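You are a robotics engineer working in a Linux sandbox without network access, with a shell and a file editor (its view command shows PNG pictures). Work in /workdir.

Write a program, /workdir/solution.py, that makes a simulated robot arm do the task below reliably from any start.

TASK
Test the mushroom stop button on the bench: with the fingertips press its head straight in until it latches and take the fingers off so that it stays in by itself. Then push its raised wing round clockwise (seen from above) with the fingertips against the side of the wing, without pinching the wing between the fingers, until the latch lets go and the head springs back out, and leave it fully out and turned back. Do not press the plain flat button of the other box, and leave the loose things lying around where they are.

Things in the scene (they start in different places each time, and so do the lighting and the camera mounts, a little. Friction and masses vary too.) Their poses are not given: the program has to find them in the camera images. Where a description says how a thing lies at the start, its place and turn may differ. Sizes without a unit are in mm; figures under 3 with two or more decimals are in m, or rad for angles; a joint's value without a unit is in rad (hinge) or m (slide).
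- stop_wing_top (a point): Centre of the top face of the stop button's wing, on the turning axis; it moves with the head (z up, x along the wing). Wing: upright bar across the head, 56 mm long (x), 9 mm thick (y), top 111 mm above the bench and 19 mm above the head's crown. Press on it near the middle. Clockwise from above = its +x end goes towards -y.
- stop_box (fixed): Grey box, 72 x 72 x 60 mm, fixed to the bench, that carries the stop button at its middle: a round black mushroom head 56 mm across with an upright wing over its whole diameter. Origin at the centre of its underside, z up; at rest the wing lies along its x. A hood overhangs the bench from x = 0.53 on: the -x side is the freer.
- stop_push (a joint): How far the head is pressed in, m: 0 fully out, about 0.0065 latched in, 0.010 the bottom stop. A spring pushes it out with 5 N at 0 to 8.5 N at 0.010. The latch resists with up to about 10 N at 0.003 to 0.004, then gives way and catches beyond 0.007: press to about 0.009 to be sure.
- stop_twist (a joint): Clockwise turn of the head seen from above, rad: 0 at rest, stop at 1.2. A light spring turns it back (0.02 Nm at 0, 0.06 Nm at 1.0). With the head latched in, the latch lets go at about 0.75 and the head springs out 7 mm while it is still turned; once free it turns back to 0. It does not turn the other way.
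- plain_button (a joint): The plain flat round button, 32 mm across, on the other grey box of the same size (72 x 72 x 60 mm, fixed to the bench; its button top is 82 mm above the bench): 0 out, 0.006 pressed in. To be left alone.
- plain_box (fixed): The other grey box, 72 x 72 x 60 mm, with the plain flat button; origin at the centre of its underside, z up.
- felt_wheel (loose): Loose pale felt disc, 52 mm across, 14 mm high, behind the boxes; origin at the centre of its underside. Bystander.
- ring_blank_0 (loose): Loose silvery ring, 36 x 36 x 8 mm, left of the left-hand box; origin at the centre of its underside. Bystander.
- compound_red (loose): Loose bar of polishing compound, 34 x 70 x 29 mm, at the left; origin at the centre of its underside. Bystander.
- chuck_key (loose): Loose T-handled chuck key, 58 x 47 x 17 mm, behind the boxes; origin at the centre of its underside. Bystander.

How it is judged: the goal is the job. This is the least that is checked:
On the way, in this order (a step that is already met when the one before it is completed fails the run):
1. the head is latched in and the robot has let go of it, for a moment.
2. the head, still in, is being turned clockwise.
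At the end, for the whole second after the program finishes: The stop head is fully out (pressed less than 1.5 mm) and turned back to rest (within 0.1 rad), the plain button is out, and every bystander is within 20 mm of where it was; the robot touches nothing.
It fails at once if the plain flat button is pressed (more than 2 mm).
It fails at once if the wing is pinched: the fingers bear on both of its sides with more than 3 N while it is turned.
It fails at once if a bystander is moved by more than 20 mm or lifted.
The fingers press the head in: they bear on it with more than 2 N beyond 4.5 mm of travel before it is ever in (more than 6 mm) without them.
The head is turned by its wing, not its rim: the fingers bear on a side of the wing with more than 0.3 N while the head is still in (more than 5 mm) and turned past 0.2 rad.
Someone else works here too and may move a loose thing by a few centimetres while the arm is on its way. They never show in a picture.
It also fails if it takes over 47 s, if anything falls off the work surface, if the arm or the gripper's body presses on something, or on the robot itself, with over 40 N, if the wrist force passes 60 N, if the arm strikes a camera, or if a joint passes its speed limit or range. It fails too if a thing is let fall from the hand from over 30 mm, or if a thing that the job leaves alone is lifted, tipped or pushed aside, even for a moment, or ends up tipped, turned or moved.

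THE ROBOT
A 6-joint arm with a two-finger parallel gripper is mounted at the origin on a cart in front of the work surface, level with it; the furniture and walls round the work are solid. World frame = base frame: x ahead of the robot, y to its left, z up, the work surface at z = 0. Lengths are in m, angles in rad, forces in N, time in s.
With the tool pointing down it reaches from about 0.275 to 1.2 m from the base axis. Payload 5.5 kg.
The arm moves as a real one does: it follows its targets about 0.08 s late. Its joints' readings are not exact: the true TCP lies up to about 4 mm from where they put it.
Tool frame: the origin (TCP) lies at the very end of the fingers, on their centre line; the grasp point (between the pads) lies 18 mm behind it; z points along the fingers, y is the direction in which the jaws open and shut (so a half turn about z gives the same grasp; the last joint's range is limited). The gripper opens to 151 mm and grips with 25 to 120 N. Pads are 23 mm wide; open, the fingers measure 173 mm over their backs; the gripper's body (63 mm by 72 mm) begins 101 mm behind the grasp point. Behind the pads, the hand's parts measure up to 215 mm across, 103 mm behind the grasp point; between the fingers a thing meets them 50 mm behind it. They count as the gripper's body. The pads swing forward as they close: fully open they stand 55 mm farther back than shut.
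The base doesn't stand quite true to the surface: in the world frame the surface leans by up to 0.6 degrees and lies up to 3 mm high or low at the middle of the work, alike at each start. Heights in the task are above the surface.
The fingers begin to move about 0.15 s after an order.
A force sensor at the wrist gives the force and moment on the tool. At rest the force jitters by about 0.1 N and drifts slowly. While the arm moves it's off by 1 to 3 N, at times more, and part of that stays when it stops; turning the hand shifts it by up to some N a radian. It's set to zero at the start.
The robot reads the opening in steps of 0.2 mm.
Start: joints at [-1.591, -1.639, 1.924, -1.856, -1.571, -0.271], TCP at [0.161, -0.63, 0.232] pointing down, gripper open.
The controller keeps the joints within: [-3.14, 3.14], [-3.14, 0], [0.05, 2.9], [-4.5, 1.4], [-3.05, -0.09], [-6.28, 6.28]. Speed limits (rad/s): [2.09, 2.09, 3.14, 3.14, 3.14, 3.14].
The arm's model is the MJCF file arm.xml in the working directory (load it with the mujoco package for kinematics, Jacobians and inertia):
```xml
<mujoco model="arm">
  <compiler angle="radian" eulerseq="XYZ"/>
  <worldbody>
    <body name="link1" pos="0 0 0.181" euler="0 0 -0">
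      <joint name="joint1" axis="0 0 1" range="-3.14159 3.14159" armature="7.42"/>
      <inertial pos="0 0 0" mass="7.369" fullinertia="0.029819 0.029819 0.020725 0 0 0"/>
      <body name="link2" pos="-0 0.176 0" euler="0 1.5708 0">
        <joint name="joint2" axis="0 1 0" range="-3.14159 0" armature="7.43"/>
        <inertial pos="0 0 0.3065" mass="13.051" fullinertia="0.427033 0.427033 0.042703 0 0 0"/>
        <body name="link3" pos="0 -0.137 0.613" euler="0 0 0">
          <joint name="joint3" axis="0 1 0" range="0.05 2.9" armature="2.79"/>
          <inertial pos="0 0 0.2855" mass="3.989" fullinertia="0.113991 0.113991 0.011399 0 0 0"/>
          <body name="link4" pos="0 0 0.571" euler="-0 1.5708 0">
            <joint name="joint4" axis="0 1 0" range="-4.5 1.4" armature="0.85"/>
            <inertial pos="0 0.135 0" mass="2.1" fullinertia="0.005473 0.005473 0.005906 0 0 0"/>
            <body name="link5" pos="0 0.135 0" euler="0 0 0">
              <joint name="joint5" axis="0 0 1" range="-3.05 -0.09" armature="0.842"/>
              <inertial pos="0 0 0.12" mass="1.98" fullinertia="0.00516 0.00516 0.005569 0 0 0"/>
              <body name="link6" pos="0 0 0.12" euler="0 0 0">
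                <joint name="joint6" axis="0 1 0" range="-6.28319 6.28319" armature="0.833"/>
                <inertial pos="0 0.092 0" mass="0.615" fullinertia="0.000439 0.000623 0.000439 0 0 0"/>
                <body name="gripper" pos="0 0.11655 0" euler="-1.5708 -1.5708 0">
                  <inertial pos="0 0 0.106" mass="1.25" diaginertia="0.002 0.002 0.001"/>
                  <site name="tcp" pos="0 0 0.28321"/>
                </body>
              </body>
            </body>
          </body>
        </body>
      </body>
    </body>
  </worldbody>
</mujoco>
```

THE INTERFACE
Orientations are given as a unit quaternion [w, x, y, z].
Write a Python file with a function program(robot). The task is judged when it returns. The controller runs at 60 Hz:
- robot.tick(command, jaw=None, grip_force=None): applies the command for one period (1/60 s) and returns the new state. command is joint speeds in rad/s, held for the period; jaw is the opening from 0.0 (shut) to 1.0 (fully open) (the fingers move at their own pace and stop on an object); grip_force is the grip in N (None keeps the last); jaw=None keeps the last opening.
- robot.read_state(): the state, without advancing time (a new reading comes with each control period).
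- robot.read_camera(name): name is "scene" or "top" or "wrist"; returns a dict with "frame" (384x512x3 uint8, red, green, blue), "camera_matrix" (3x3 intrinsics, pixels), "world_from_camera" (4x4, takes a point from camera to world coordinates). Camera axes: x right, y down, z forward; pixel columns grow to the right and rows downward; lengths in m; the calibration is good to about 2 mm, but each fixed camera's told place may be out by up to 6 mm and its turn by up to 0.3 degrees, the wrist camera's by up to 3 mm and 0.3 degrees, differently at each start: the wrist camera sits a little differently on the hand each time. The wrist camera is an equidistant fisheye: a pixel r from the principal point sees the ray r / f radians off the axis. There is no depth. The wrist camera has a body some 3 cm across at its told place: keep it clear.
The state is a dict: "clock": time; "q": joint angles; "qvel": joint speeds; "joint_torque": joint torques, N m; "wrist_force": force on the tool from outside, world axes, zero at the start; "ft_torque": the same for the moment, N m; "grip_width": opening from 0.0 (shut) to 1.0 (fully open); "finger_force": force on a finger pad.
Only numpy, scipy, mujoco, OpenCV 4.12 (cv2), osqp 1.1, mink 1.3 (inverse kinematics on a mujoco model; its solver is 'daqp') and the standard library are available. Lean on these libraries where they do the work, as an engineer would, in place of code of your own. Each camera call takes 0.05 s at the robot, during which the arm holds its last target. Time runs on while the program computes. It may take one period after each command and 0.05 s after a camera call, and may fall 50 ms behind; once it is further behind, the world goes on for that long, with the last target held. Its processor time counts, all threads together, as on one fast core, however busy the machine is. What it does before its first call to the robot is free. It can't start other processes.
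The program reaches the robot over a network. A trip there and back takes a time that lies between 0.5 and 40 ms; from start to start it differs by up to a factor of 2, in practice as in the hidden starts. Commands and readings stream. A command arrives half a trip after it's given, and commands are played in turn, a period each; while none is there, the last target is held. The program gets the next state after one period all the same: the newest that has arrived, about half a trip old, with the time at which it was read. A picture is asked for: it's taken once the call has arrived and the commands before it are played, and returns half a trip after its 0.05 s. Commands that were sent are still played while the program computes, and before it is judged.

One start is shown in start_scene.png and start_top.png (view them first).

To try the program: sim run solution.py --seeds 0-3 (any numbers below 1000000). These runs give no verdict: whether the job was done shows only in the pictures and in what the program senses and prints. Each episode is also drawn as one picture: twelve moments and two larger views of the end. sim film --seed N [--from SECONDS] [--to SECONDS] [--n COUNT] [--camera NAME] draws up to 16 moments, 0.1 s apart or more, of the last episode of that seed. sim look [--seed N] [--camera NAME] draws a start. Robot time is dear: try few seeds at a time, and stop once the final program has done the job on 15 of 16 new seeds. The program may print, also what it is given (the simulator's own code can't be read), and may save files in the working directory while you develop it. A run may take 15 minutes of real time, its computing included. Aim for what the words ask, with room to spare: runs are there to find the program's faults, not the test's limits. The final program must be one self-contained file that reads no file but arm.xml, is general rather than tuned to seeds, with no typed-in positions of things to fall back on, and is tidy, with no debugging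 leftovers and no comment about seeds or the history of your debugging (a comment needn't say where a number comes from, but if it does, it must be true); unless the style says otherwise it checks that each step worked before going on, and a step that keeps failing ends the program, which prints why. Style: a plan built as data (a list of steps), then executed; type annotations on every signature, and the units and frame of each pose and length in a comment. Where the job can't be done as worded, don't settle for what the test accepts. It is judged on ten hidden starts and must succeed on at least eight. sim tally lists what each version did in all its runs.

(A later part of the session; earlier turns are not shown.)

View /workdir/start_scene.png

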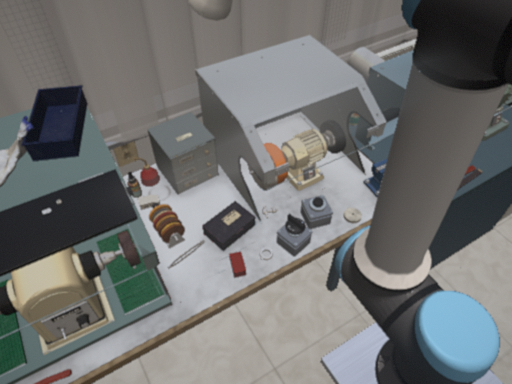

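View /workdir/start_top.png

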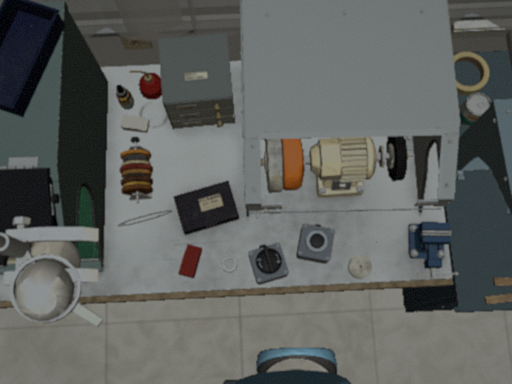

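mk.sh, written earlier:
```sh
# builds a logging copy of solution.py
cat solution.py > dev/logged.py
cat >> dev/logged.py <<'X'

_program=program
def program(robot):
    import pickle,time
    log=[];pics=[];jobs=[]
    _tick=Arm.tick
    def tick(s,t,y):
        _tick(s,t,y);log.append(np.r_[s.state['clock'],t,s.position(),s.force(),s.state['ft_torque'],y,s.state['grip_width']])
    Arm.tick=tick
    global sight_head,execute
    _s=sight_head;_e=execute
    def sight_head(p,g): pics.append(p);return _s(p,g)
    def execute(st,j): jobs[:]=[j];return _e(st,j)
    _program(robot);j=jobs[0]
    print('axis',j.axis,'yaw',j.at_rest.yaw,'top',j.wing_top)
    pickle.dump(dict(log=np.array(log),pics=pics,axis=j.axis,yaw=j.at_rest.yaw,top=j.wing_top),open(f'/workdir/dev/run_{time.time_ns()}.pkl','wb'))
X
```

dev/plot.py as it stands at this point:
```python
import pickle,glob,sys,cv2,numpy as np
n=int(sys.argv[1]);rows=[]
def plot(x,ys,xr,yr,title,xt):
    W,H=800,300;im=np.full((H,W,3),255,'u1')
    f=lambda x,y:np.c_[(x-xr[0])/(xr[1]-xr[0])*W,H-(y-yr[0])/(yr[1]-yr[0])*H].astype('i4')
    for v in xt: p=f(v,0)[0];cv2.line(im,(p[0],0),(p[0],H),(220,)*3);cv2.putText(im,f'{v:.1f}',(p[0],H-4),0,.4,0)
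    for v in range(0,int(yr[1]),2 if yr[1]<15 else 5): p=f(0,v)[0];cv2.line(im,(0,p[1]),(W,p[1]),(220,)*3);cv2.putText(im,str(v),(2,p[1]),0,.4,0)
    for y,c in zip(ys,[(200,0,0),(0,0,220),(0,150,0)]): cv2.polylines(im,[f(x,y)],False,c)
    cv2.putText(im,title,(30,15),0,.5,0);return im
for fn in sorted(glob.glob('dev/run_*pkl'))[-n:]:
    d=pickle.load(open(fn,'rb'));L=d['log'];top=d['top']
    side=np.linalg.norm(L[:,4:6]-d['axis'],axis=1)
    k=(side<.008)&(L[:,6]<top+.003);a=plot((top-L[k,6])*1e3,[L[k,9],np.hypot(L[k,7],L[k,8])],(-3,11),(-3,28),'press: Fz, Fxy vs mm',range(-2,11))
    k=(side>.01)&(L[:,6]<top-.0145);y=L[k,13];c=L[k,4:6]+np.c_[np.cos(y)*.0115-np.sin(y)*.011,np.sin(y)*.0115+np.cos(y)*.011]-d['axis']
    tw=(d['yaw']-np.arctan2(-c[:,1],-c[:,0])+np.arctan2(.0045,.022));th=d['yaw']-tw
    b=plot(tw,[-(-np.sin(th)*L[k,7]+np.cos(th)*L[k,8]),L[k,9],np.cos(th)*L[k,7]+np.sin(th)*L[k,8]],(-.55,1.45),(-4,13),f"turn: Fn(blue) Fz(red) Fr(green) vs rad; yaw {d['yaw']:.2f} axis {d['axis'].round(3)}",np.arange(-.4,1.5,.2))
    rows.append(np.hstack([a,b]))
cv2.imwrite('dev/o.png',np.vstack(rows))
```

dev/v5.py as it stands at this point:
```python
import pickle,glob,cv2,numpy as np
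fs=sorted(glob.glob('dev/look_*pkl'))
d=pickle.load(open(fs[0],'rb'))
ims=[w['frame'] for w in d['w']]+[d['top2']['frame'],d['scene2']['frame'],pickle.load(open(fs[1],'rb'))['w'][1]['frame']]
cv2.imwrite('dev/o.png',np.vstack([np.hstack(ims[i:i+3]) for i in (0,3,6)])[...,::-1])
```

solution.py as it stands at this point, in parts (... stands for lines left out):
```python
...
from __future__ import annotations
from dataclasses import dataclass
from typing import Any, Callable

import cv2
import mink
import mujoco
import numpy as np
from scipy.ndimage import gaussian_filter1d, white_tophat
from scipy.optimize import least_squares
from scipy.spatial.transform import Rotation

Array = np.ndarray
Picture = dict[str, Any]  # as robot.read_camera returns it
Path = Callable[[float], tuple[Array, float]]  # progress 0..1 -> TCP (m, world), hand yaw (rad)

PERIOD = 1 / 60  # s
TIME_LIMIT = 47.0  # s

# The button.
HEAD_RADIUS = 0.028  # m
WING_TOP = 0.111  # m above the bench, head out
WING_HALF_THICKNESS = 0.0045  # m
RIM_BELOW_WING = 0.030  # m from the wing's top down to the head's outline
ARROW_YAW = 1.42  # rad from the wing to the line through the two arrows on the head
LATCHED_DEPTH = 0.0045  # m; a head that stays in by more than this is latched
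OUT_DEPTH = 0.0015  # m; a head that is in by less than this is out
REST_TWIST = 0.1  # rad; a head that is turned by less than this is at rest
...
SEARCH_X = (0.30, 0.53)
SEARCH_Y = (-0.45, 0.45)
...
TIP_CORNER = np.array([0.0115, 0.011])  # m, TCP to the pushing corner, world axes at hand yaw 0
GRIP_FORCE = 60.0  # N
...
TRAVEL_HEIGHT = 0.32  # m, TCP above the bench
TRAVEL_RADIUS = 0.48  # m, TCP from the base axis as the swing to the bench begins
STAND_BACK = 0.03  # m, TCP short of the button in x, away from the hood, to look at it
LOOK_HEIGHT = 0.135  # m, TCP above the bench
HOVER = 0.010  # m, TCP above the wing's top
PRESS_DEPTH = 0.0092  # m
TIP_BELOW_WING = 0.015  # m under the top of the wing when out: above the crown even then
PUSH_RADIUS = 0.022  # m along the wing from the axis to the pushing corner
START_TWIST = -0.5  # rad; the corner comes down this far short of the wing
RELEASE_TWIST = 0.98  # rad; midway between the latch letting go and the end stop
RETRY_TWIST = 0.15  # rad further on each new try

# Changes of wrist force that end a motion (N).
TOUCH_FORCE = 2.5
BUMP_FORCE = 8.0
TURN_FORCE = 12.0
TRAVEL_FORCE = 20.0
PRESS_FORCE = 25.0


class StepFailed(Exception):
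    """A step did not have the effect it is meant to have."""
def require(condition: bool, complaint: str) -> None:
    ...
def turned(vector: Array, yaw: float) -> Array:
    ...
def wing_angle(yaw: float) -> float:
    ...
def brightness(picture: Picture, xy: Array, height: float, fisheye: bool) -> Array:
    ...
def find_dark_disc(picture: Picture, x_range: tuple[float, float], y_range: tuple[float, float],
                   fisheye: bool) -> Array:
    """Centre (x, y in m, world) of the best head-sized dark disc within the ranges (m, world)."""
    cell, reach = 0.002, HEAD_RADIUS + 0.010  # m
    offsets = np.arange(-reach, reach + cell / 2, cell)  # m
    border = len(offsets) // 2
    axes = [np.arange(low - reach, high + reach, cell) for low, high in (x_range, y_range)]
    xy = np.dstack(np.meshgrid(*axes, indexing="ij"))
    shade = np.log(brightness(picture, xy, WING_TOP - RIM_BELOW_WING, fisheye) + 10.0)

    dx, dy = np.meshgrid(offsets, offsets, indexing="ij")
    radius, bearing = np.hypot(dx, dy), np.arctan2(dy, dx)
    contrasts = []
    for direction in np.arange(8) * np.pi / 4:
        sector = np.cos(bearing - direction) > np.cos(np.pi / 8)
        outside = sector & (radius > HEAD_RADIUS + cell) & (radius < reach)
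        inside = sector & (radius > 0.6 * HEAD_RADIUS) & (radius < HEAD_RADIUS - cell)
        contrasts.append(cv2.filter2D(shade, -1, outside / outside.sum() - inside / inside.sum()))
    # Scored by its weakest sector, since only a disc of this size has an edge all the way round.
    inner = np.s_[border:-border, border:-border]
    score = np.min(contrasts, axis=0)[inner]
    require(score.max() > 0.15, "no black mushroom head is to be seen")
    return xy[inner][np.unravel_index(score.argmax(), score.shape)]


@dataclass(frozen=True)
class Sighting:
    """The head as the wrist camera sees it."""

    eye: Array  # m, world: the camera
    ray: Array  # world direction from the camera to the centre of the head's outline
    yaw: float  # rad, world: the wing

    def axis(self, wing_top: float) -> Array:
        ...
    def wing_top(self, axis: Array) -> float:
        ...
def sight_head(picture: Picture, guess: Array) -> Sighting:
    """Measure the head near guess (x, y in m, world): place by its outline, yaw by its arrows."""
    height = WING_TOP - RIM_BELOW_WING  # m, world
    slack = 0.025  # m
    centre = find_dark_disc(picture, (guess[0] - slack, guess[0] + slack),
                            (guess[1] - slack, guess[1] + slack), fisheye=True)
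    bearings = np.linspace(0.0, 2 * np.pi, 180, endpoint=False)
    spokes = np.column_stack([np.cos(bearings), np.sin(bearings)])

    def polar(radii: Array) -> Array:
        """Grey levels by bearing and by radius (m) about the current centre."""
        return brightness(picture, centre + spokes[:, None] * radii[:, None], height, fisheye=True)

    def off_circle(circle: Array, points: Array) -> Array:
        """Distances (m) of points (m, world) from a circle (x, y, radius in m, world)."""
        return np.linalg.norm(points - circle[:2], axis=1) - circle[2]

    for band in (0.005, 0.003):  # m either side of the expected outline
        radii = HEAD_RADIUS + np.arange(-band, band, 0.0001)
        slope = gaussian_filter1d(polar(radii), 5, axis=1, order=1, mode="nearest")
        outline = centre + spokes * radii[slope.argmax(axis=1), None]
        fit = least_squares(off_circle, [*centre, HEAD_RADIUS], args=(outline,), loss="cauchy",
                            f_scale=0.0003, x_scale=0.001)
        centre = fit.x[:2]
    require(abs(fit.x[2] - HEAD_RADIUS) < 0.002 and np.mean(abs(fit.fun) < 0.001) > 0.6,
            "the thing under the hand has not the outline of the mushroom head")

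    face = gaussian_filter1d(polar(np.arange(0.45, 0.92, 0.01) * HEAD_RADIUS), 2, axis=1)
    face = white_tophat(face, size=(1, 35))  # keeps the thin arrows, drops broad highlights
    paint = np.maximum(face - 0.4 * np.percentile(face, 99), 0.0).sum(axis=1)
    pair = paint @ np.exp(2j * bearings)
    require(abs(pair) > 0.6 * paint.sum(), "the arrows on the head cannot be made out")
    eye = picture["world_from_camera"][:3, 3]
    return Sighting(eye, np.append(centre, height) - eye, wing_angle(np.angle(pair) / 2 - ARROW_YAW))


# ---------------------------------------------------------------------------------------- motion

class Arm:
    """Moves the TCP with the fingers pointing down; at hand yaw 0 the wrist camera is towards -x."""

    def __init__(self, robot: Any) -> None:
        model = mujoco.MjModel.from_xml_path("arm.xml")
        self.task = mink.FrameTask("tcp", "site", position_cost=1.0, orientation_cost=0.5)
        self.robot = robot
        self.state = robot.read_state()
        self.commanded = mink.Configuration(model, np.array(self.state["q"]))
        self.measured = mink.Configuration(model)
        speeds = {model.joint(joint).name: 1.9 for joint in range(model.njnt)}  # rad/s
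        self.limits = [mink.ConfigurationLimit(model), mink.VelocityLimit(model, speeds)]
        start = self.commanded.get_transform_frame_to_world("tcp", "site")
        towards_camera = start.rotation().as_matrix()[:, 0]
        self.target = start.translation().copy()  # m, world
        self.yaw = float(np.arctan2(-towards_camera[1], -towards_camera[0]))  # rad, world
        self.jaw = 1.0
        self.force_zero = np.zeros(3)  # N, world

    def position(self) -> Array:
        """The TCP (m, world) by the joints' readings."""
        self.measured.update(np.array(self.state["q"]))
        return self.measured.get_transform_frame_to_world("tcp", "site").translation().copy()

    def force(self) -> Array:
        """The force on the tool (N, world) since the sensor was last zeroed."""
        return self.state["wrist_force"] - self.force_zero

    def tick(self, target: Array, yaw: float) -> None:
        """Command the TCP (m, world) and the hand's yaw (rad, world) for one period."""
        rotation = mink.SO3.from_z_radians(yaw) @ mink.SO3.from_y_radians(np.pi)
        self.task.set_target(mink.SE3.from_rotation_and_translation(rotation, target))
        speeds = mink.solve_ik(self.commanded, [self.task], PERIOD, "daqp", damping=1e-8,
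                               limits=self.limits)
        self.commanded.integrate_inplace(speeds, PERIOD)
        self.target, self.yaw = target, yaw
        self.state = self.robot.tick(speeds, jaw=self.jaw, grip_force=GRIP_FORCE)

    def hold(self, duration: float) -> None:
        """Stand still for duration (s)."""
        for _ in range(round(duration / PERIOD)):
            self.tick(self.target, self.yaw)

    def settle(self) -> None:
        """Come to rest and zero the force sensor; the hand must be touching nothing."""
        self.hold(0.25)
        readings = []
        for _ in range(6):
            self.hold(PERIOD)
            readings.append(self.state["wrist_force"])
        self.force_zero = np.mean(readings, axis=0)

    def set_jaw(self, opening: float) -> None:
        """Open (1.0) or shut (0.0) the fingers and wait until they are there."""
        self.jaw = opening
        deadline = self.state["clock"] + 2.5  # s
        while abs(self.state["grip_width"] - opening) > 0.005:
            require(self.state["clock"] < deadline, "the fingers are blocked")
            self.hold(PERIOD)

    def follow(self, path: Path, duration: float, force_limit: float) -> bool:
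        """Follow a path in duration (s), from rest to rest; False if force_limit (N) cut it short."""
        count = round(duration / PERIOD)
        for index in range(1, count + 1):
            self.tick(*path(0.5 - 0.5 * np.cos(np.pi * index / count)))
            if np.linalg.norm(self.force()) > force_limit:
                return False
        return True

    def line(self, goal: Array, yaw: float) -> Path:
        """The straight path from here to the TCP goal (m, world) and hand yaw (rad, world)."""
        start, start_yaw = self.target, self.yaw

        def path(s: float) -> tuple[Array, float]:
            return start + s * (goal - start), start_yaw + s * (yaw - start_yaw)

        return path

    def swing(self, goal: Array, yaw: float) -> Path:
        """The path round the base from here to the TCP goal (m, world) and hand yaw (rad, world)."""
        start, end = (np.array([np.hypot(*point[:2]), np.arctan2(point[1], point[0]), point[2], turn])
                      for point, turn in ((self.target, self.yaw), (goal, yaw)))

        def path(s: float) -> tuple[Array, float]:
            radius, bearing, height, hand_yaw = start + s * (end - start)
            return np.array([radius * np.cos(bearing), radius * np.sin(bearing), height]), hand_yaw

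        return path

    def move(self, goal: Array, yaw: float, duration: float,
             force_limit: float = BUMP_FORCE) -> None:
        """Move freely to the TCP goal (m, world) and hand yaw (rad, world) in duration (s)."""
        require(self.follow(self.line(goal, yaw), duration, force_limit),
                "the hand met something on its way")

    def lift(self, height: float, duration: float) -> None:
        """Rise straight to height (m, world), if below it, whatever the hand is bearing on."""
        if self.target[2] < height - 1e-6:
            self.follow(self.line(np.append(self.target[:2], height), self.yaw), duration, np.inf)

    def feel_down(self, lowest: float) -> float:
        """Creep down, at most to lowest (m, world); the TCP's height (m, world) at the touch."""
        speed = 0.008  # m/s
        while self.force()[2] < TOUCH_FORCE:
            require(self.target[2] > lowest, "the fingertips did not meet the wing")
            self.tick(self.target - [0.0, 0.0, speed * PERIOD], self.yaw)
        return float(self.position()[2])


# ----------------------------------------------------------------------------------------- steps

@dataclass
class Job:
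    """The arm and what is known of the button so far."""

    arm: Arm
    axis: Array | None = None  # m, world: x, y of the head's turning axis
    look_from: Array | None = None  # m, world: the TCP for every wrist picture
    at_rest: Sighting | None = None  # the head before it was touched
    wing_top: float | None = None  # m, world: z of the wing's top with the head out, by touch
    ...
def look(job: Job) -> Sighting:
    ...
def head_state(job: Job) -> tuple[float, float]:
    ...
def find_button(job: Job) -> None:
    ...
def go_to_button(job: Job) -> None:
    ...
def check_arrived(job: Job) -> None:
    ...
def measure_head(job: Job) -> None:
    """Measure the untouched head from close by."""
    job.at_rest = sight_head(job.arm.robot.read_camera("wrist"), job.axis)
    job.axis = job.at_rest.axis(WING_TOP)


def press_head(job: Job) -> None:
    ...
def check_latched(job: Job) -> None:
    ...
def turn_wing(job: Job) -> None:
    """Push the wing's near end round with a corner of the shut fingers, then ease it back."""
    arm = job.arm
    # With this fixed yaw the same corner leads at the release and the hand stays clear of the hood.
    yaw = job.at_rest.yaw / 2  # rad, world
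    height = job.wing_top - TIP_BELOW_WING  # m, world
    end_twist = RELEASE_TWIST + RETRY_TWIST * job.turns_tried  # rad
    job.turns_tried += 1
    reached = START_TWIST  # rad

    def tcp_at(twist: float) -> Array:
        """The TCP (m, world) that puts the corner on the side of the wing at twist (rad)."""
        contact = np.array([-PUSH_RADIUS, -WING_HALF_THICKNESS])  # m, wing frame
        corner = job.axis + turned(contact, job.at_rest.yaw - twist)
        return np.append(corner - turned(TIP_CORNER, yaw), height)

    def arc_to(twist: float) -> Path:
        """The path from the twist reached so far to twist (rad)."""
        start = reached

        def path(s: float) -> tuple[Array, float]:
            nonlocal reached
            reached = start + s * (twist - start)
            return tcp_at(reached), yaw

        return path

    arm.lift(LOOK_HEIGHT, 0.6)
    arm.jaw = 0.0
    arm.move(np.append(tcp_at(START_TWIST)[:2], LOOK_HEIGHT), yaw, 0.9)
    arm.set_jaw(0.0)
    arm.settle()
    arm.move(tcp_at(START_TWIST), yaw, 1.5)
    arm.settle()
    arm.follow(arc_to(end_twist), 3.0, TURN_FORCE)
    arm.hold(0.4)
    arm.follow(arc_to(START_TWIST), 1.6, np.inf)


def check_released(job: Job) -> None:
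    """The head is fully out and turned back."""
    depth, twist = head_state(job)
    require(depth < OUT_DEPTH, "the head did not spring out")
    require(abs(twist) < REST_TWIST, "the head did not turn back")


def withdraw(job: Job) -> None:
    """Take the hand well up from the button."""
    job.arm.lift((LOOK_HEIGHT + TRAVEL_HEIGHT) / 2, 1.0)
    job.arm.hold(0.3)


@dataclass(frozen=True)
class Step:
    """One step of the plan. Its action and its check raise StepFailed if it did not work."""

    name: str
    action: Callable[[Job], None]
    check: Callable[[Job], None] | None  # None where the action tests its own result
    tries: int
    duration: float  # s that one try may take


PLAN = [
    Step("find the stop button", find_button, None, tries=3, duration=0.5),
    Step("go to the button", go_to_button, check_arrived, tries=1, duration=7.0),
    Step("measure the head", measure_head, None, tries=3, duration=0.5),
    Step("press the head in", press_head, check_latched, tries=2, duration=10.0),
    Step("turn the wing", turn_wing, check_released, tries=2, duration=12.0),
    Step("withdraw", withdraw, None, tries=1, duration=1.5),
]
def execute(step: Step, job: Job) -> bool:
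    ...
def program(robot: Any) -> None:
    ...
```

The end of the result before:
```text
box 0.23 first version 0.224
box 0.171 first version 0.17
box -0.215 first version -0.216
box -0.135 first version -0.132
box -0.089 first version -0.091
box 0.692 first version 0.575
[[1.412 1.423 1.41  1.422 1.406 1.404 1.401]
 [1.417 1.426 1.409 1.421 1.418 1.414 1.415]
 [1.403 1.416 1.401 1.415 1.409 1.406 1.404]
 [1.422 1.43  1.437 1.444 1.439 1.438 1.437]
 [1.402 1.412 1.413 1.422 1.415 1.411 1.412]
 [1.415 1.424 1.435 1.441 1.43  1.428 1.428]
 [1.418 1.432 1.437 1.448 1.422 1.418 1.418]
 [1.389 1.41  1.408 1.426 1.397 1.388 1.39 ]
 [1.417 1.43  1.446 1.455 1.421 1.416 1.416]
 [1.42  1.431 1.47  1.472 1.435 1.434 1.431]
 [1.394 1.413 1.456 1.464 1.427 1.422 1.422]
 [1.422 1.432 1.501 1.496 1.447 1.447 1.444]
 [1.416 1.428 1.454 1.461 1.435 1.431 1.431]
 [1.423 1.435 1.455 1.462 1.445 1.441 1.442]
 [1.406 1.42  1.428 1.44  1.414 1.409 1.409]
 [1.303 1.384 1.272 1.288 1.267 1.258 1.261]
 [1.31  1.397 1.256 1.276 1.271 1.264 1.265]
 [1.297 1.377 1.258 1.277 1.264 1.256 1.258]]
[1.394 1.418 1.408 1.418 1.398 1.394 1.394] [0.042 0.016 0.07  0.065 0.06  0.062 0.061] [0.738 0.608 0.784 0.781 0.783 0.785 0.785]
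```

```bash
cd /workdir; python - <<'E'
s=open('solution.py').read()
def rep(a,b):
    global s
    assert s.count(a)==1,a
    s=s.replace(a,b)
rep('''    face = gaussian_filter1d(polar(np.arange(0.45, 0.92, 0.01) * HEAD_RADIUS), 2, axis=1)
    face = white_tophat(face, size=(1, 35))  # keeps the thin arrows, drops broad highlights
''','''    face = polar(np.arange(0.5, 0.92, 0.01) * HEAD_RADIUS)
    face -= np.median(face)
''')
rep("import gaussian_filter1d, white_tophat","import gaussian_filter, gaussian_filter1d")
rep("abs(pair) > 0.6 *","abs(pair) > 0.5 *")
rep("score.max() > 0.15","score.max() > 0.2")
rep("HEAD_RADIUS = 0.028  # m\n","BOX_HALF_WIDTH = 0.036  # m\nBOX_TOP = 0.060  # m above the bench\nHEAD_RADIUS = 0.028  # m\n")
rep("    yaw: float  # rad, world: the wing\n","    yaw: float  # rad, world: the wing by the arrows; rough, as the wing can hide part of one\n")
rep('''- ARROW_YAW))

''','''- ARROW_YAW))


def box_yaw(picture: Picture, axis: Array, rough_yaw: float) -> float:
    """The yaw (rad, world) of the box about axis (x, y in m, world), from its near top edge."""
    cell = 0.0005  # m
    across = np.arange(-0.007, 0.007, cell) - BOX_HALF_WIDTH  # m, x of the box frame
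    along = np.arange(-0.022, 0.022, cell)  # m, y of the box frame
    strip = np.dstack(np.meshgrid(across, along, indexing="ij"))
    yaw = rough_yaw
    for _ in range(3):
        to_world = Rotation.from_euler("z", yaw).as_matrix()[:2, :2]
        grey = brightness(picture, axis + strip @ to_world.T, BOX_TOP, fisheye=True)
        slope = gaussian_filter(grey, 2, order=(1, 0)) + 1j * gaussian_filter(grey, 2, order=(0, 1))
        yaw += float(np.angle(np.sum(slope ** 2))) / 2
    require(abs(yaw - rough_yaw) < 0.3, "the wing does not lie along the box")
    return yaw

''')
rep('''    job.at_rest = sight_head(job.arm.robot.read_camera("wrist"), job.axis)
    job.axis = job.at_rest.axis(WING_TOP)
''','''    picture = job.arm.robot.read_camera("wrist")
    job.at_rest = sight_head(picture, job.axis)
    job.axis = job.at_rest.axis(WING_TOP)
    job.wing_yaw = box_yaw(picture, job.axis, job.at_rest.yaw)
''')
rep("    wing_top: float | None = None","    wing_yaw: float | None = None  # rad, world: the wing at rest\n    wing_top: float | None = None")
rep("yaw = job.at_rest.yaw / 2","yaw = job.wing_yaw / 2")
rep("turned(contact, job.at_rest.yaw - twist)","turned(contact, job.wing_yaw - twist)")
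open('solution.py','w').write(s)
E
sed -i 's/j.at_rest.yaw/j.wing_yaw/g' dev/mk.sh
python - <<'E'
import solution as S,glob,pickle
for f in sorted(glob.glob('dev/run_*pkl')):
    d=pickle.load(open(f,'rb'));print([round(S.box_yaw(p,d['axis'],d['yaw']+e),3) for p,e in zip(d['pics'],(0,.1,-.1))])
E
for s in $(seq 40 87); do sim look --seed $s --camera top; done | sed -n '1p;$p'; python - <<'E'
import solution as S,glob,pickle,cv2,numpy as np
top=pickle.load(open(sorted(glob.glob('dev/look_*pkl'))[1],'rb'))['top']
fs=sorted(glob.glob('pics/look_*.png'),key=lambda f:int(f[10:-4]))[-48:];ims=[]
for i,f in enumerate(fs):
    im=cv2.imread(f);c=S.find_dark_disc(dict(top,frame=im[...,::-1].copy()),S.SEARCH_X,S.SEARCH_Y,False)
    u=top['camera_matrix']@(np.linalg.inv(top['world_from_camera'])@[*c,.081,1])[:3];u=(u[:2]/u[2]).astype(int)
    t=cv2.resize((255*(im[u[1]-55:u[1]+35,u[0]-40:u[0]+40]/255)**.7).astype('u1'),None,fx=2.6,fy=2.6,interpolation=cv2.INTER_CUBIC);cv2.putText(t,str(40+i),(2,14),0,.5,(0,0,255));ims.append(t)
cv2.imwrite('dev/o.png',np.vstack([np.hstack(ims[i:i+8]) for i in range(0,48,8)]))
E
```

View /workdir/dev/o.png

```text
[0.223, 0.224, 0.226]
[0.169, 0.167, 0.172]
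[-0.214, -0.213, -0.216]
[-0.135, -0.139, -0.135]
[-0.089, -0.091, -0.089]
[0.659, 0.653, 0.658]
picture: /workdir/pics/look_29.png
picture: /workdir/pics/look_76.png
```

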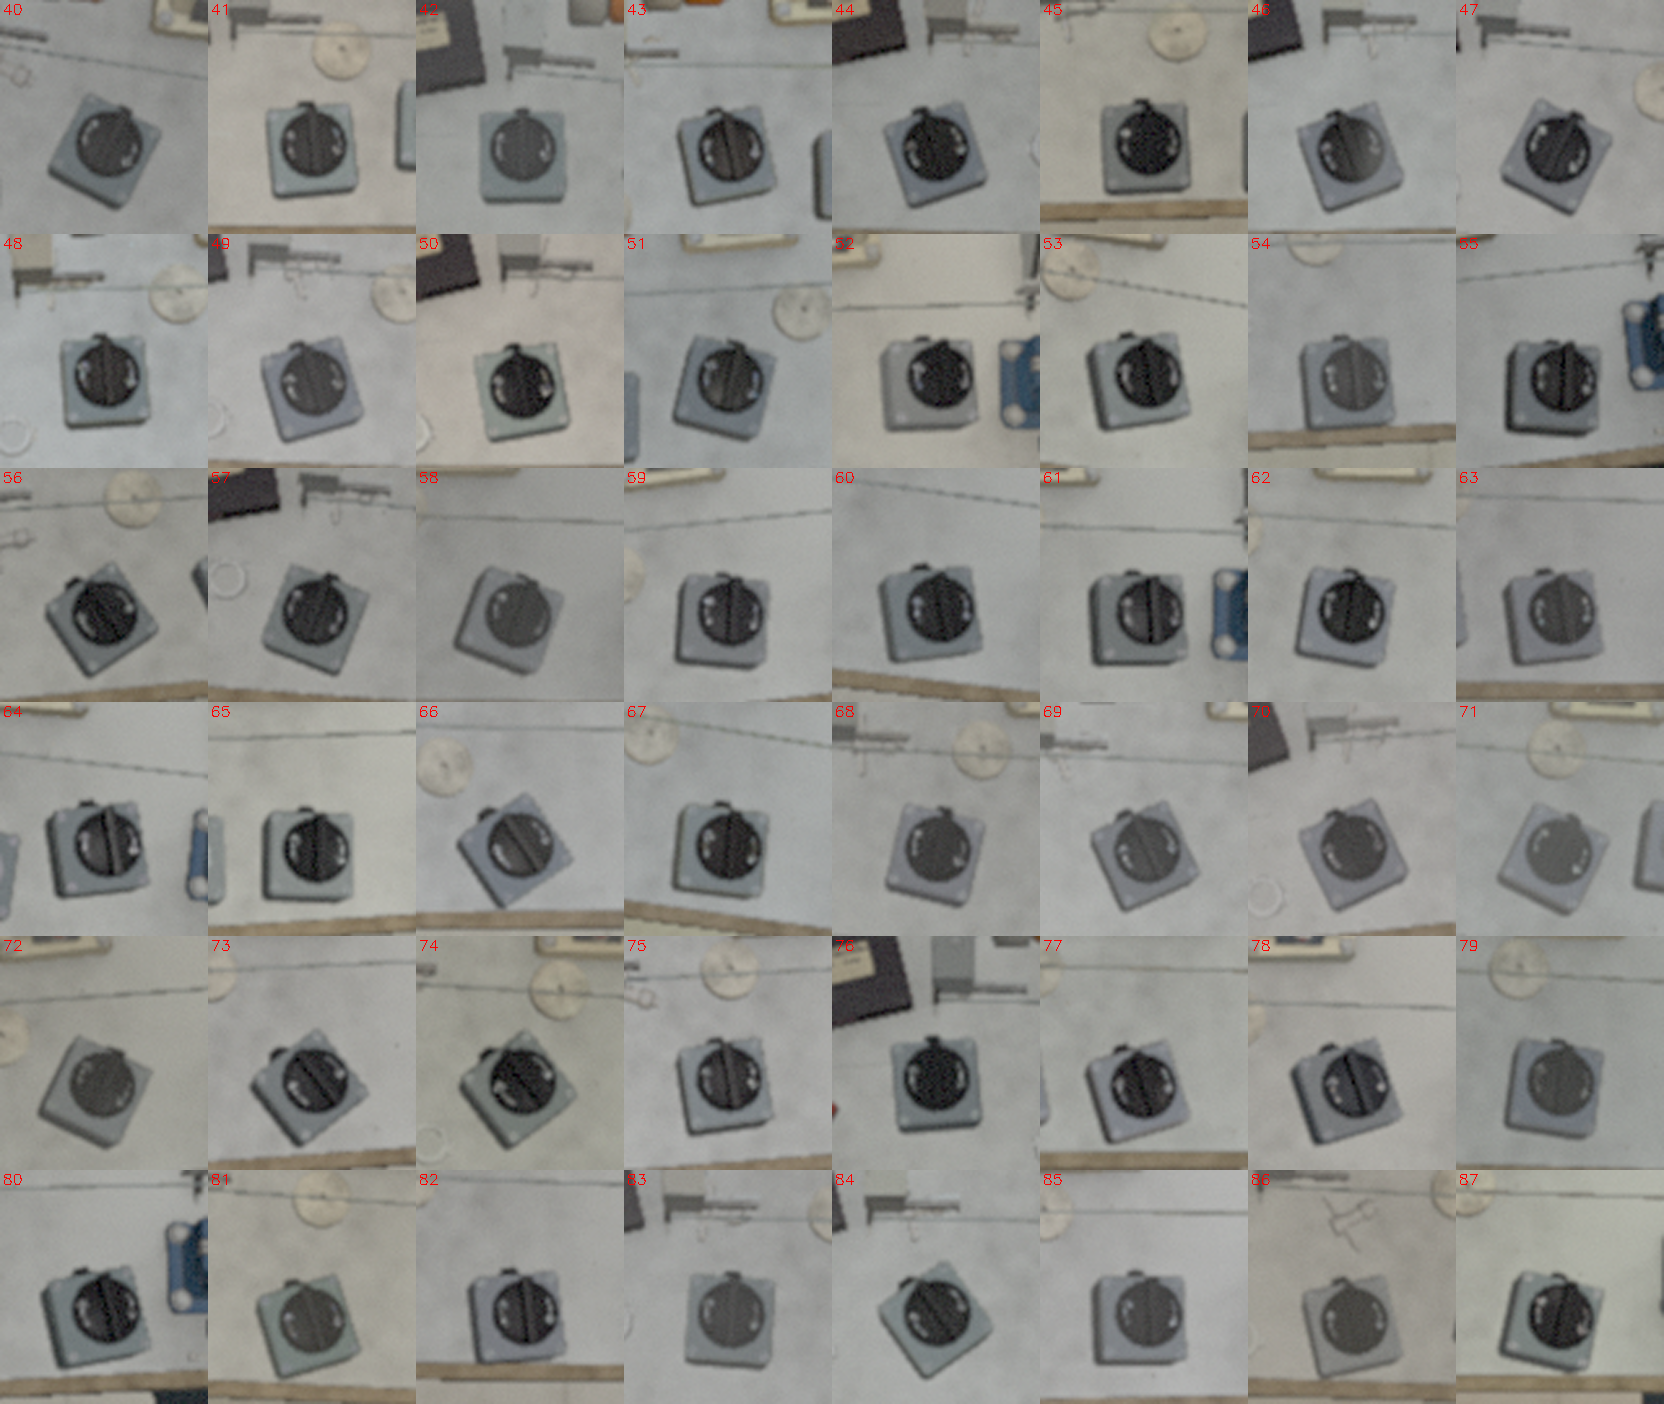

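```bash
cd /workdir; sh dev/mk.sh; sim run dev/logged.py --seeds 47,52,71,73 | grep -v " s: "; python dev/plot.py 4; sed -i 's/score.max() > 0.15/score.max() > 0.2/g' dev/t3.py; python dev/t3.py | sed -n 7,10p; python dev/plot.py 4
```

View /workdir/dev/o.png

```text
seed 47: ran (28.47 s)
  peaks (forces smoothed over 0.04 s; joint_speed as a share of its limit): {'wrist_N': 9.65, 'joint_speed': 0.52}
  printed:
      the head is 6.4 mm in and turned by 0.01 rad
      the head is -0.0 mm in and turned by 0.00 rad
    Done: the head latched in, was released by its wing and is out and turned back.
    axis [0.46648753 0.00812301] yaw -0.41511681330518324 top 0.10945918141164362
seed 52: ran (28.49 s)
  peaks (forces smoothed over 0.04 s; joint_speed as a share of its limit): {'wrist_N': 9.0, 'joint_speed': 0.45}
  printed:
      the head is 6.4 mm in and turned by -0.03 rad
      the head is 0.1 mm in and turned by -0.01 rad
    Done: the head latched in, was released by its wing and is out and turned back.
    axis [ 0.4899032  -0.21812387] yaw -0.019350838130947068 top 0.10917749355813222
seed 71: ran (28.47 s)
  peaks (forces smoothed over 0.04 s; joint_speed as a share of its limit): {'wrist_N': 9.29, 'joint_speed': 0.48}
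  printed:
      the head is 6.7 mm in and turned by 0.05 rad
      the head is 0.1 mm in and turned by -0.00 rad
    Done: the head latched in, was released by its wing and is out and turned back.
    axis [ 0.47089146 -0.09328617] yaw -0.4012686541723418 top 0.10932241788045494
seed 73: ran (28.47 s)
  peaks (forces smoothed over 0.04 s; joint_speed as a share of its limit): {'wrist_N': 9.39, 'joint_speed': 0.46}
  printed:
      the head is 6.2 mm in and turned by 0.00 rad
      the head is -0.0 mm in and turned by -0.00 rad
    Done: the head latched in, was released by its wing and is out and turned back.
    axis [ 0.45306141 -0.12917605] yaw 0.6629991802901256 top 0.10928909336043985
seed 47 drawn, picture: /workdir/pics/film_14_47.png
seed 52 drawn, picture: /workdir/pics/film_14_52.png
seed 71 drawn, picture: /workdir/pics/film_14_71.png
seed 73 drawn, picture: /workdir/pics/film_14_73.png
4 run
0.78 0.81 -0.109 | 0.75 0.81 -0.112 | 0.76 0.81 -0.108 | 
0.93 0.82 0.022 | 0.88 0.84 -0.027 | 0.88 0.81 0.024 | 
0.88 0.8 0.035 | 0.88 0.81 0.022 | 0.89 0.8 0.034 | 
0.91 0.81 -0.013 | 0.94 0.81 0.016 | 0.93 0.81 -0.002 |
```

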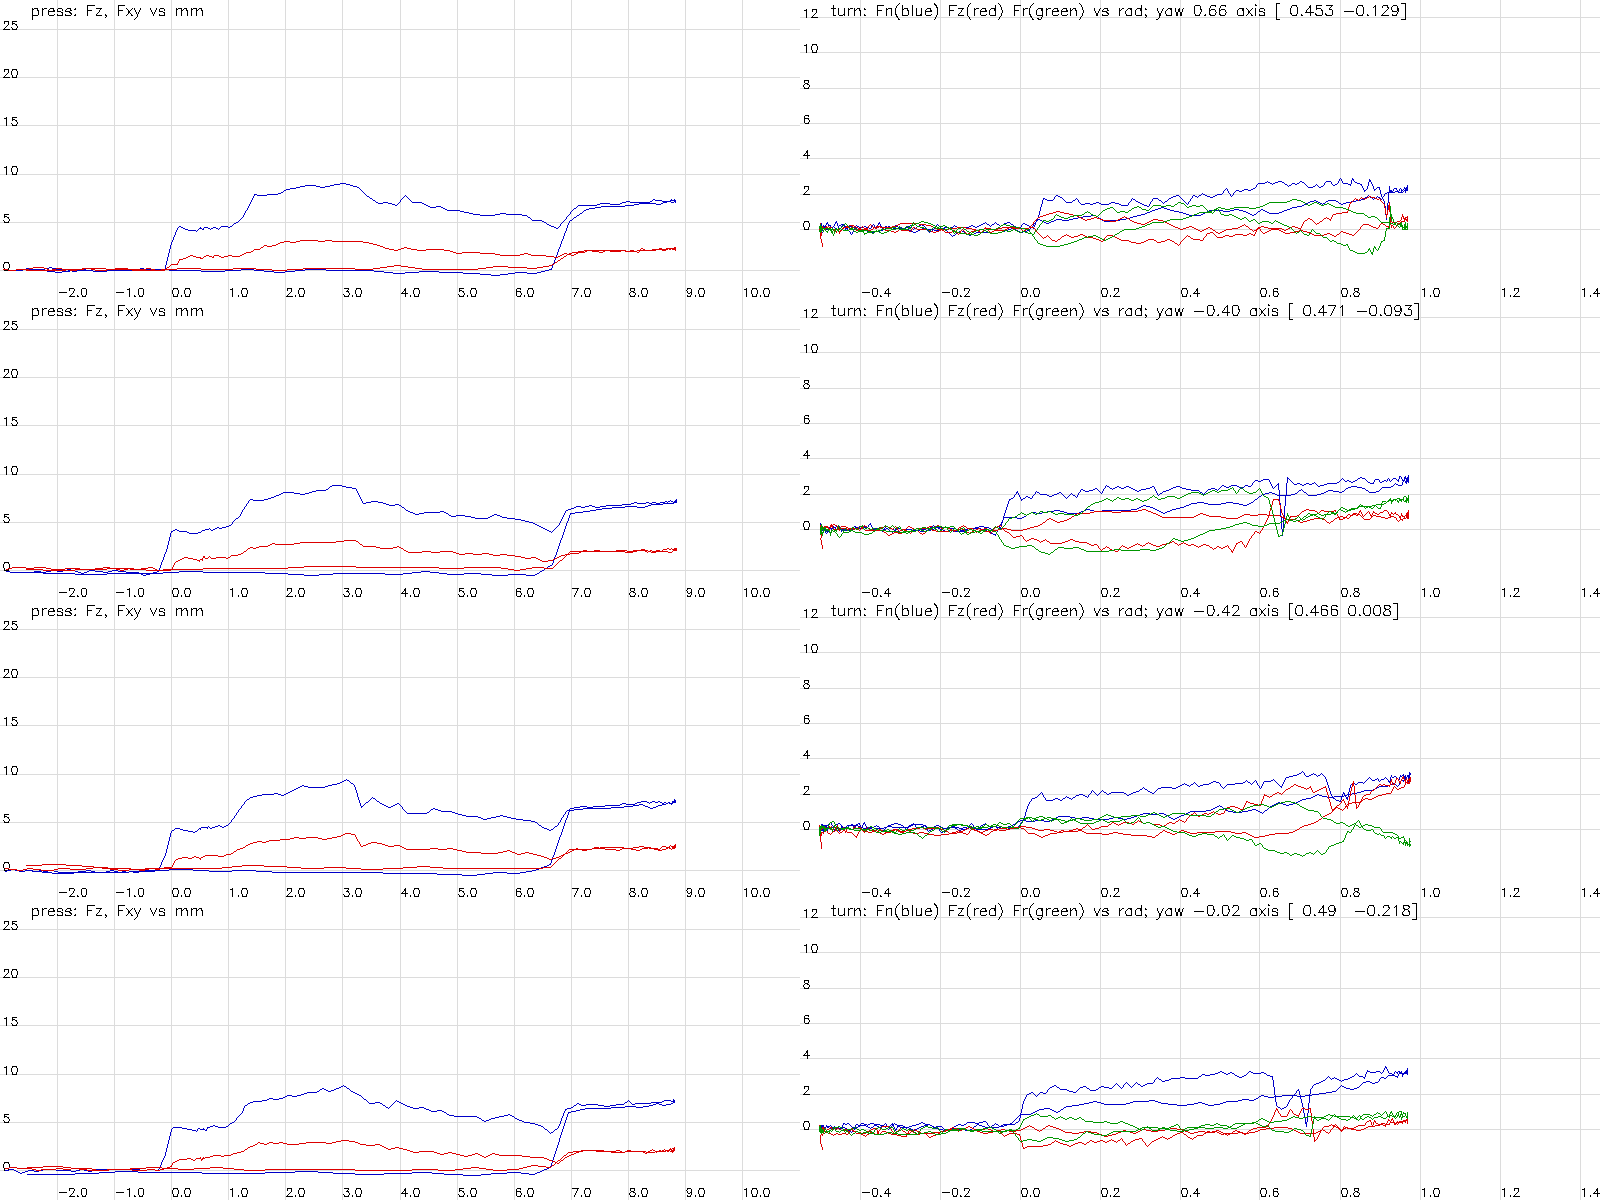

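```bash
cd /workdir; sed -i 's|^RELEASE_TWIST = .*|RELEASE_TWIST = 1.05  # rad; well past where the latch lets go, short of the end stop|; s|^TURN_FORCE = 12.0|TURN_FORCE = 10.0|' solution.py; sh dev/mk.sh
cp dev/logged.py dev/faulty.py; cat >> dev/faulty.py <<'E'

RELEASE_TWIST=.45;RETRY_TWIST=.85;PRESS_DEPTH=.003
def _chk(job):
    global PRESS_DEPTH
    PRESS_DEPTH=.0092;check_latched(job)
PLAN[3]=Step("press the head in", press_head, _chk, 2, 10.0)
E
sim run dev/faulty.py --seeds 71; python dev/plot.py 1
```

View /workdir/dev/o.png

```text
seed 71: ran (47.34 s)
  peaks (forces smoothed over 0.04 s; joint_speed as a share of its limit): {'wrist_N': 12.65, 'joint_speed': 0.48}
  printed:
     0.0 s: find the stop button
     0.0 s: go to the button
     6.6 s: measure the head
     6.6 s: press the head in
      the head is 0.0 mm in and turned by 0.01 rad
      try 1 of 2 failed: the head did not stay in
    15.3 s: press the head in
      the head is 6.7 mm in and turned by 0.05 rad
    24.0 s: turn the wing
      the head is 6.7 mm in and turned by 0.04 rad
      try 1 of 2 failed: the head did not spring out
    34.5 s: turn the wing
      the head is 0.1 mm in and turned by 0.00 rad
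    44.7 s: withdraw
    Done: the head latched in, was released by its wing and is out and turned back.
    axis [ 0.47089146 -0.09328617] yaw -0.4012686541723418 top 0.10932241788045494
seed 71 drawn, picture: /workdir/pics/film_15_71.png
1 run
```

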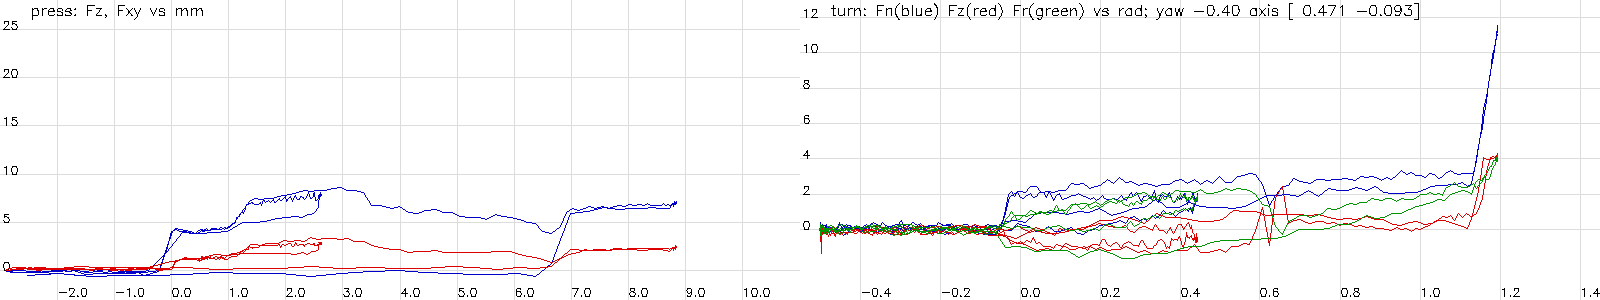

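```bash
cd /workdir; python - <<'E'
s=open('solution.py').read()
a=s.index("def withdraw(");b=s.index("@dataclass(frozen=True)\nclass Step")
s=s[:a]+s[b:]
s=s.replace('    Step("withdraw", withdraw, None, tries=1, duration=1.5),\n','')
s=s.replace("np.arange(0.5, 0.92, 0.01) * HEAD_RADIUS)","np.arange(0.5, 0.92, 0.01) * HEAD_RADIUS)")
open('solution.py','w').write(s)
E
sim run solution.py --seeds 1000-1007 | grep -v " s: \|printed\|drawn"
```

```text
seed 1000: ran (27.21 s)
  peaks (forces smoothed over 0.04 s; joint_speed as a share of its limit): {'wrist_N': 9.22, 'joint_speed': 0.45}
      the head is 6.5 mm in and turned by 0.00 rad
      the head is 0.1 mm in and turned by -0.00 rad
    Done: the head latched in, was released by its wing and is out and turned back.
seed 1001: ran (27.15 s)
  peaks (forces smoothed over 0.04 s; joint_speed as a share of its limit): {'wrist_N': 9.12, 'joint_speed': 0.51}
      the head is 6.4 mm in and turned by -0.03 rad
      the head is 0.1 mm in and turned by -0.00 rad
    Done: the head latched in, was released by its wing and is out and turned back.
seed 1002: ran (27.21 s)
  peaks (forces smoothed over 0.04 s; joint_speed as a share of its limit): {'wrist_N': 9.23, 'joint_speed': 0.44}
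      the head is 6.6 mm in and turned by -0.01 rad
      the head is 0.0 mm in and turned by 0.00 rad
    Done: the head latched in, was released by its wing and is out and turned back.
seed 1003: ran (27.17 s)
  peaks (forces smoothed over 0.04 s; joint_speed as a share of its limit): {'wrist_N': 9.41, 'joint_speed': 0.49}
      the head is 6.6 mm in and turned by 0.00 rad
      the head is 0.0 mm in and turned by 0.00 rad
    Done: the head latched in, was released by its wing and is out and turned back.
seed 1004: ran (27.16 s)
  peaks (forces smoothed over 0.04 s; joint_speed as a share of its limit): {'wrist_N': 9.36, 'joint_speed': 0.47}
      the head is 6.6 mm in and turned by 0.01 rad
      the head is -0.1 mm in and turned by 0.00 rad
    Done: the head latched in, was released by its wing and is out and turned back.
seed 1005: ran (27.14 s)
  peaks (forces smoothed over 0.04 s; joint_speed as a share of its limit): {'wrist_N': 9.51, 'joint_speed': 0.5}
      the head is 6.7 mm in and turned by 0.00 rad
      the head is 0.1 mm in and turned by 0.01 rad
    Done: the head latched in, was released by its wing and is out and turned back.
seed 1006: ran (27.18 s)
  peaks (forces smoothed over 0.04 s; joint_speed as a share of its limit): {'wrist_N': 9.13, 'joint_speed': 0.46}
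      the head is 6.5 mm in and turned by 0.01 rad
      the head is -0.1 mm in and turned by 0.00 rad
    Done: the head latched in, was released by its wing and is out and turned back.
seed 1007: ran (27.12 s)
  peaks (forces smoothed over 0.04 s; joint_speed as a share of its limit): {'wrist_N': 9.58, 'joint_speed': 0.45}
      the head is 6.5 mm in and turned by 0.01 rad
      the head is 0.1 mm in and turned by 0.00 rad
    Done: the head latched in, was released by its wing and is out and turned back.
8 run
```

```bash
cd /workdir; sim run solution.py --seeds 1008-1015 | grep -v " s: \|printed"; sim film --seed 1015 --from 17 --to 25 --n 12 --camera wrist; sim tally; sed -n 1,75p solution.py
```

```text
seed 1008: ran (27.12 s)
  peaks (forces smoothed over 0.04 s; joint_speed as a share of its limit): {'wrist_N': 9.03, 'joint_speed': 0.45}
      the head is 6.7 mm in and turned by -0.00 rad
      the head is -0.0 mm in and turned by -0.00 rad
    Done: the head latched in, was released by its wing and is out and turned back.
seed 1009: ran (27.14 s)
  peaks (forces smoothed over 0.04 s; joint_speed as a share of its limit): {'wrist_N': 9.51, 'joint_speed': 0.51}
      the head is 6.5 mm in and turned by -0.01 rad
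      the head is -0.1 mm in and turned by 0.00 rad
    Done: the head latched in, was released by its wing and is out and turned back.
seed 1010: ran (27.2 s)
  peaks (forces smoothed over 0.04 s; joint_speed as a share of its limit): {'wrist_N': 9.17, 'joint_speed': 0.47}
      the head is 6.5 mm in and turned by 0.00 rad
      the head is 0.0 mm in and turned by -0.00 rad
    Done: the head latched in, was released by its wing and is out and turned back.
seed 1011: ran (27.17 s)
  peaks (forces smoothed over 0.04 s; joint_speed as a share of its limit): {'wrist_N': 9.29, 'joint_speed': 0.46}
      the head is 6.4 mm in and turned by 0.01 rad
      the head is -0.1 mm in and turned by -0.00 rad
    Done: the head latched in, was released by its wing and is out and turned back.
seed 1012: ran (27.07 s)
  peaks (forces smoothed over 0.04 s; joint_speed as a share of its limit): {'wrist_N': 9.1, 'joint_speed': 0.53}
      the head is 6.3 mm in and turned by 0.00 rad
      the head is -0.0 mm in and turned by 0.01 rad
    Done: the head latched in, was released by its wing and is out and turned back.
seed 1013: ran (27.08 s)
  peaks (forces smoothed over 0.04 s; joint_speed as a share of its limit): {'wrist_N': 9.56, 'joint_speed': 0.51}
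      the head is 6.7 mm in and turned by 0.02 rad
      the head is -0.1 mm in and turned by 0.00 rad
    Done: the head latched in, was released by its wing and is out and turned back.
seed 1014: ran (27.17 s)
  peaks (forces smoothed over 0.04 s; joint_speed as a share of its limit): {'wrist_N': 9.24, 'joint_speed': 0.48}
      the head is 6.4 mm in and turned by -0.01 rad
      the head is -0.0 mm in and turned by 0.00 rad
    Done: the head latched in, was released by its wing and is out and turned back.
seed 1015: ran (27.15 s)
  peaks (forces smoothed over 0.04 s; joint_speed as a share of its limit): {'wrist_N': 9.03, 'joint_speed': 0.48}
      the head is 6.7 mm in and turned by -0.01 rad
      the head is 0.0 mm in and turned by -0.01 rad
    Done: the head latched in, was released by its wing and is out and turned back.
seed 1008 drawn, picture: /workdir/pics/film_31_1008.png
seed 1009 drawn, picture: /workdir/pics/film_31_1009.png
seed 1010 drawn, picture: /workdir/pics/film_31_1010.png
seed 1011 drawn, picture: /workdir/pics/film_31_1011.png
seed 1012 drawn, picture: /workdir/pics/film_31_1012.png
seed 1013 drawn, picture: /workdir/pics/film_31_1013.png
seed 1014 drawn, picture: /workdir/pics/film_31_1014.png
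seed 1015 drawn, picture: /workdir/pics/film_31_1015.png
8 run
picture: /workdir/pics/part_0_1015.png
version 1, dev/grab.py: 2 runs, on seeds 0-1; peak wrist force 0 N, highest fall 0 mm, largest shift of a thing to be left alone 0 mm
version 2, dev/look.py: 2 runs, on seeds 0-1; peak wrist force 1 N, highest fall 0 mm, largest shift of a thing to be left alone 0 mm
version 3, dev/logged.py: 6 runs, on seeds 0-1,21,26,29,33; peak wrist force 10 N, highest fall 0 mm, largest shift of a thing to be left alone 0 mm
version 4, dev/logged.py: 4 runs, on seeds 47,52,71,73; peak wrist force 10 N, highest fall 0 mm, largest shift of a thing to be left alone 0 mm
version 5, dev/faulty.py: 1 runs, on seeds 71; peak wrist force 13 N, highest fall 0 mm, largest shift of a thing to be left alone 0 mm
version 6, solution.py as it stands: 16 runs, on seeds 1000-1015; peak wrist force 10 N, highest fall 0 mm, largest shift of a thing to be left alone 0 mm
"""Test a mushroom stop button: press it in until it latches, then turn its wing to release it.

The top camera finds the button and the wrist camera measures it. The shut fingers press on the
middle of the wing, and one corner of them then pushes the wing's near end round. After each of
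the two the wrist camera checks how far in and how far round the head is.

Units are m, rad, s and N. Positions are in the world frame (x ahead, y left, z up) unless a
comment says otherwise; a yaw is anticlockwise from world x, seen from above.
"""
from __future__ import annotations

from dataclasses import dataclass
from typing import Any, Callable

import cv2
import mink
import mujoco
import numpy as np
from scipy.ndimage import gaussian_filter, gaussian_filter1d
from scipy.optimize import least_squares
from scipy.spatial.transform import Rotation

Array = np.ndarray
Picture = dict[str, Any]  # as robot.read_camera returns it
Path = Callable[[float], tuple[Array, float]]  # progress 0..1 -> TCP (m, world), hand yaw (rad)

PERIOD = 1 / 60  # s
TIME_LIMIT = 47.0  # s

# The button.
BOX_HALF_WIDTH = 0.036  # m
BOX_TOP = 0.060  # m above the bench
HEAD_RADIUS = 0.028  # m
WING_TOP = 0.111  # m above the bench, head out
WING_HALF_THICKNESS = 0.0045  # m
RIM_BELOW_WING = 0.030  # m from the wing's top down to the head's outline
ARROW_YAW = 1.42  # rad from the wing to the line through the two arrows on the head
LATCHED_DEPTH = 0.0045  # m; a head that stays in by more than this is latched
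OUT_DEPTH = 0.0015  # m; a head that is in by less than this is out
REST_TWIST = 0.1  # rad; a head that is turned by less than this is at rest

# The strip of bench that is searched: within reach and in front of the hood (m, world).
SEARCH_X = (0.30, 0.53)
SEARCH_Y = (-0.45, 0.45)

# The hand.
TIP_CORNER = np.array([0.0115, 0.011])  # m, TCP to the pushing corner, world axes at hand yaw 0
GRIP_FORCE = 60.0  # N

# The motions.
TRAVEL_HEIGHT = 0.32  # m, TCP above the bench
TRAVEL_RADIUS = 0.48  # m, TCP from the base axis as the swing to the bench begins
STAND_BACK = 0.03  # m, TCP short of the button in x, away from the hood, to look at it
LOOK_HEIGHT = 0.135  # m, TCP above the bench
HOVER = 0.010  # m, TCP above the wing's top
PRESS_DEPTH = 0.0092  # m
TIP_BELOW_WING = 0.015  # m under the top of the wing when out: above the crown even then
PUSH_RADIUS = 0.022  # m along the wing from the axis to the pushing corner
START_TWIST = -0.5  # rad; the corner comes down this far short of the wing
RELEASE_TWIST = 1.05  # rad; well past where the latch lets go, short of the end stop
RETRY_TWIST = 0.15  # rad further on each new try

# Changes of wrist force that end a motion (N).
TOUCH_FORCE = 2.5
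BUMP_FORCE = 8.0
TURN_FORCE = 10.0
TRAVEL_FORCE = 20.0
PRESS_FORCE = 25.0


class StepFailed(Exception):
    """A step did not have the effect it is meant to have."""


def require(condition: bool, complaint: str) -> None:
```

View /workdir/pics/part_0_1015.png

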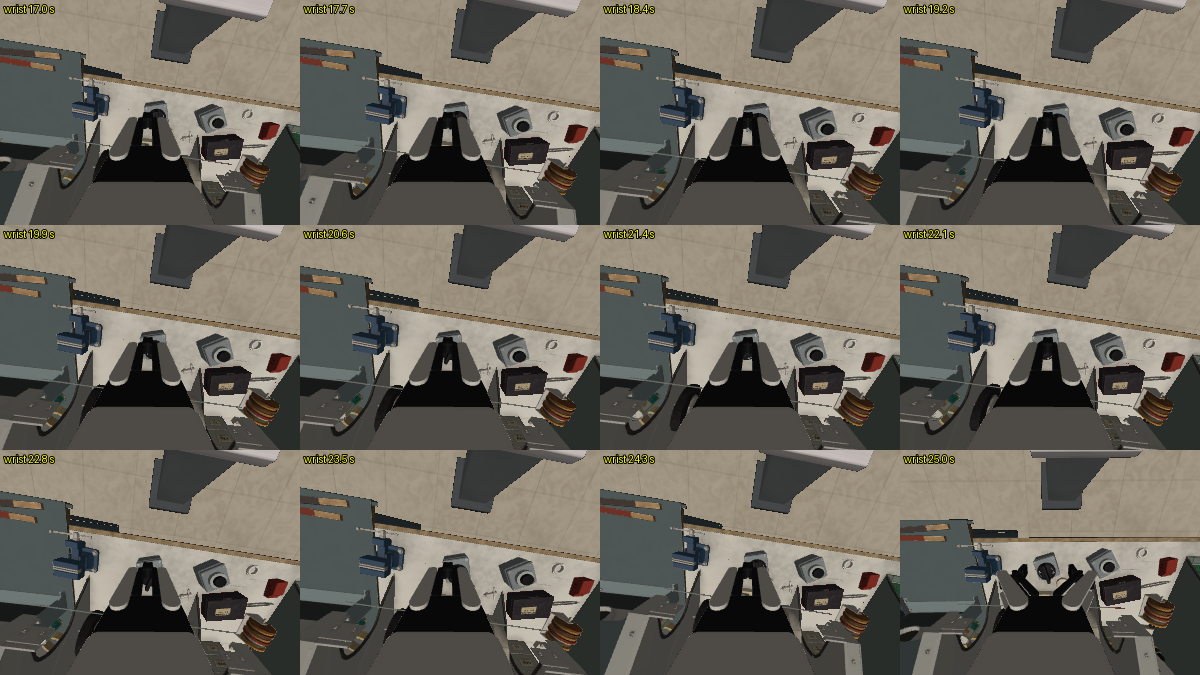

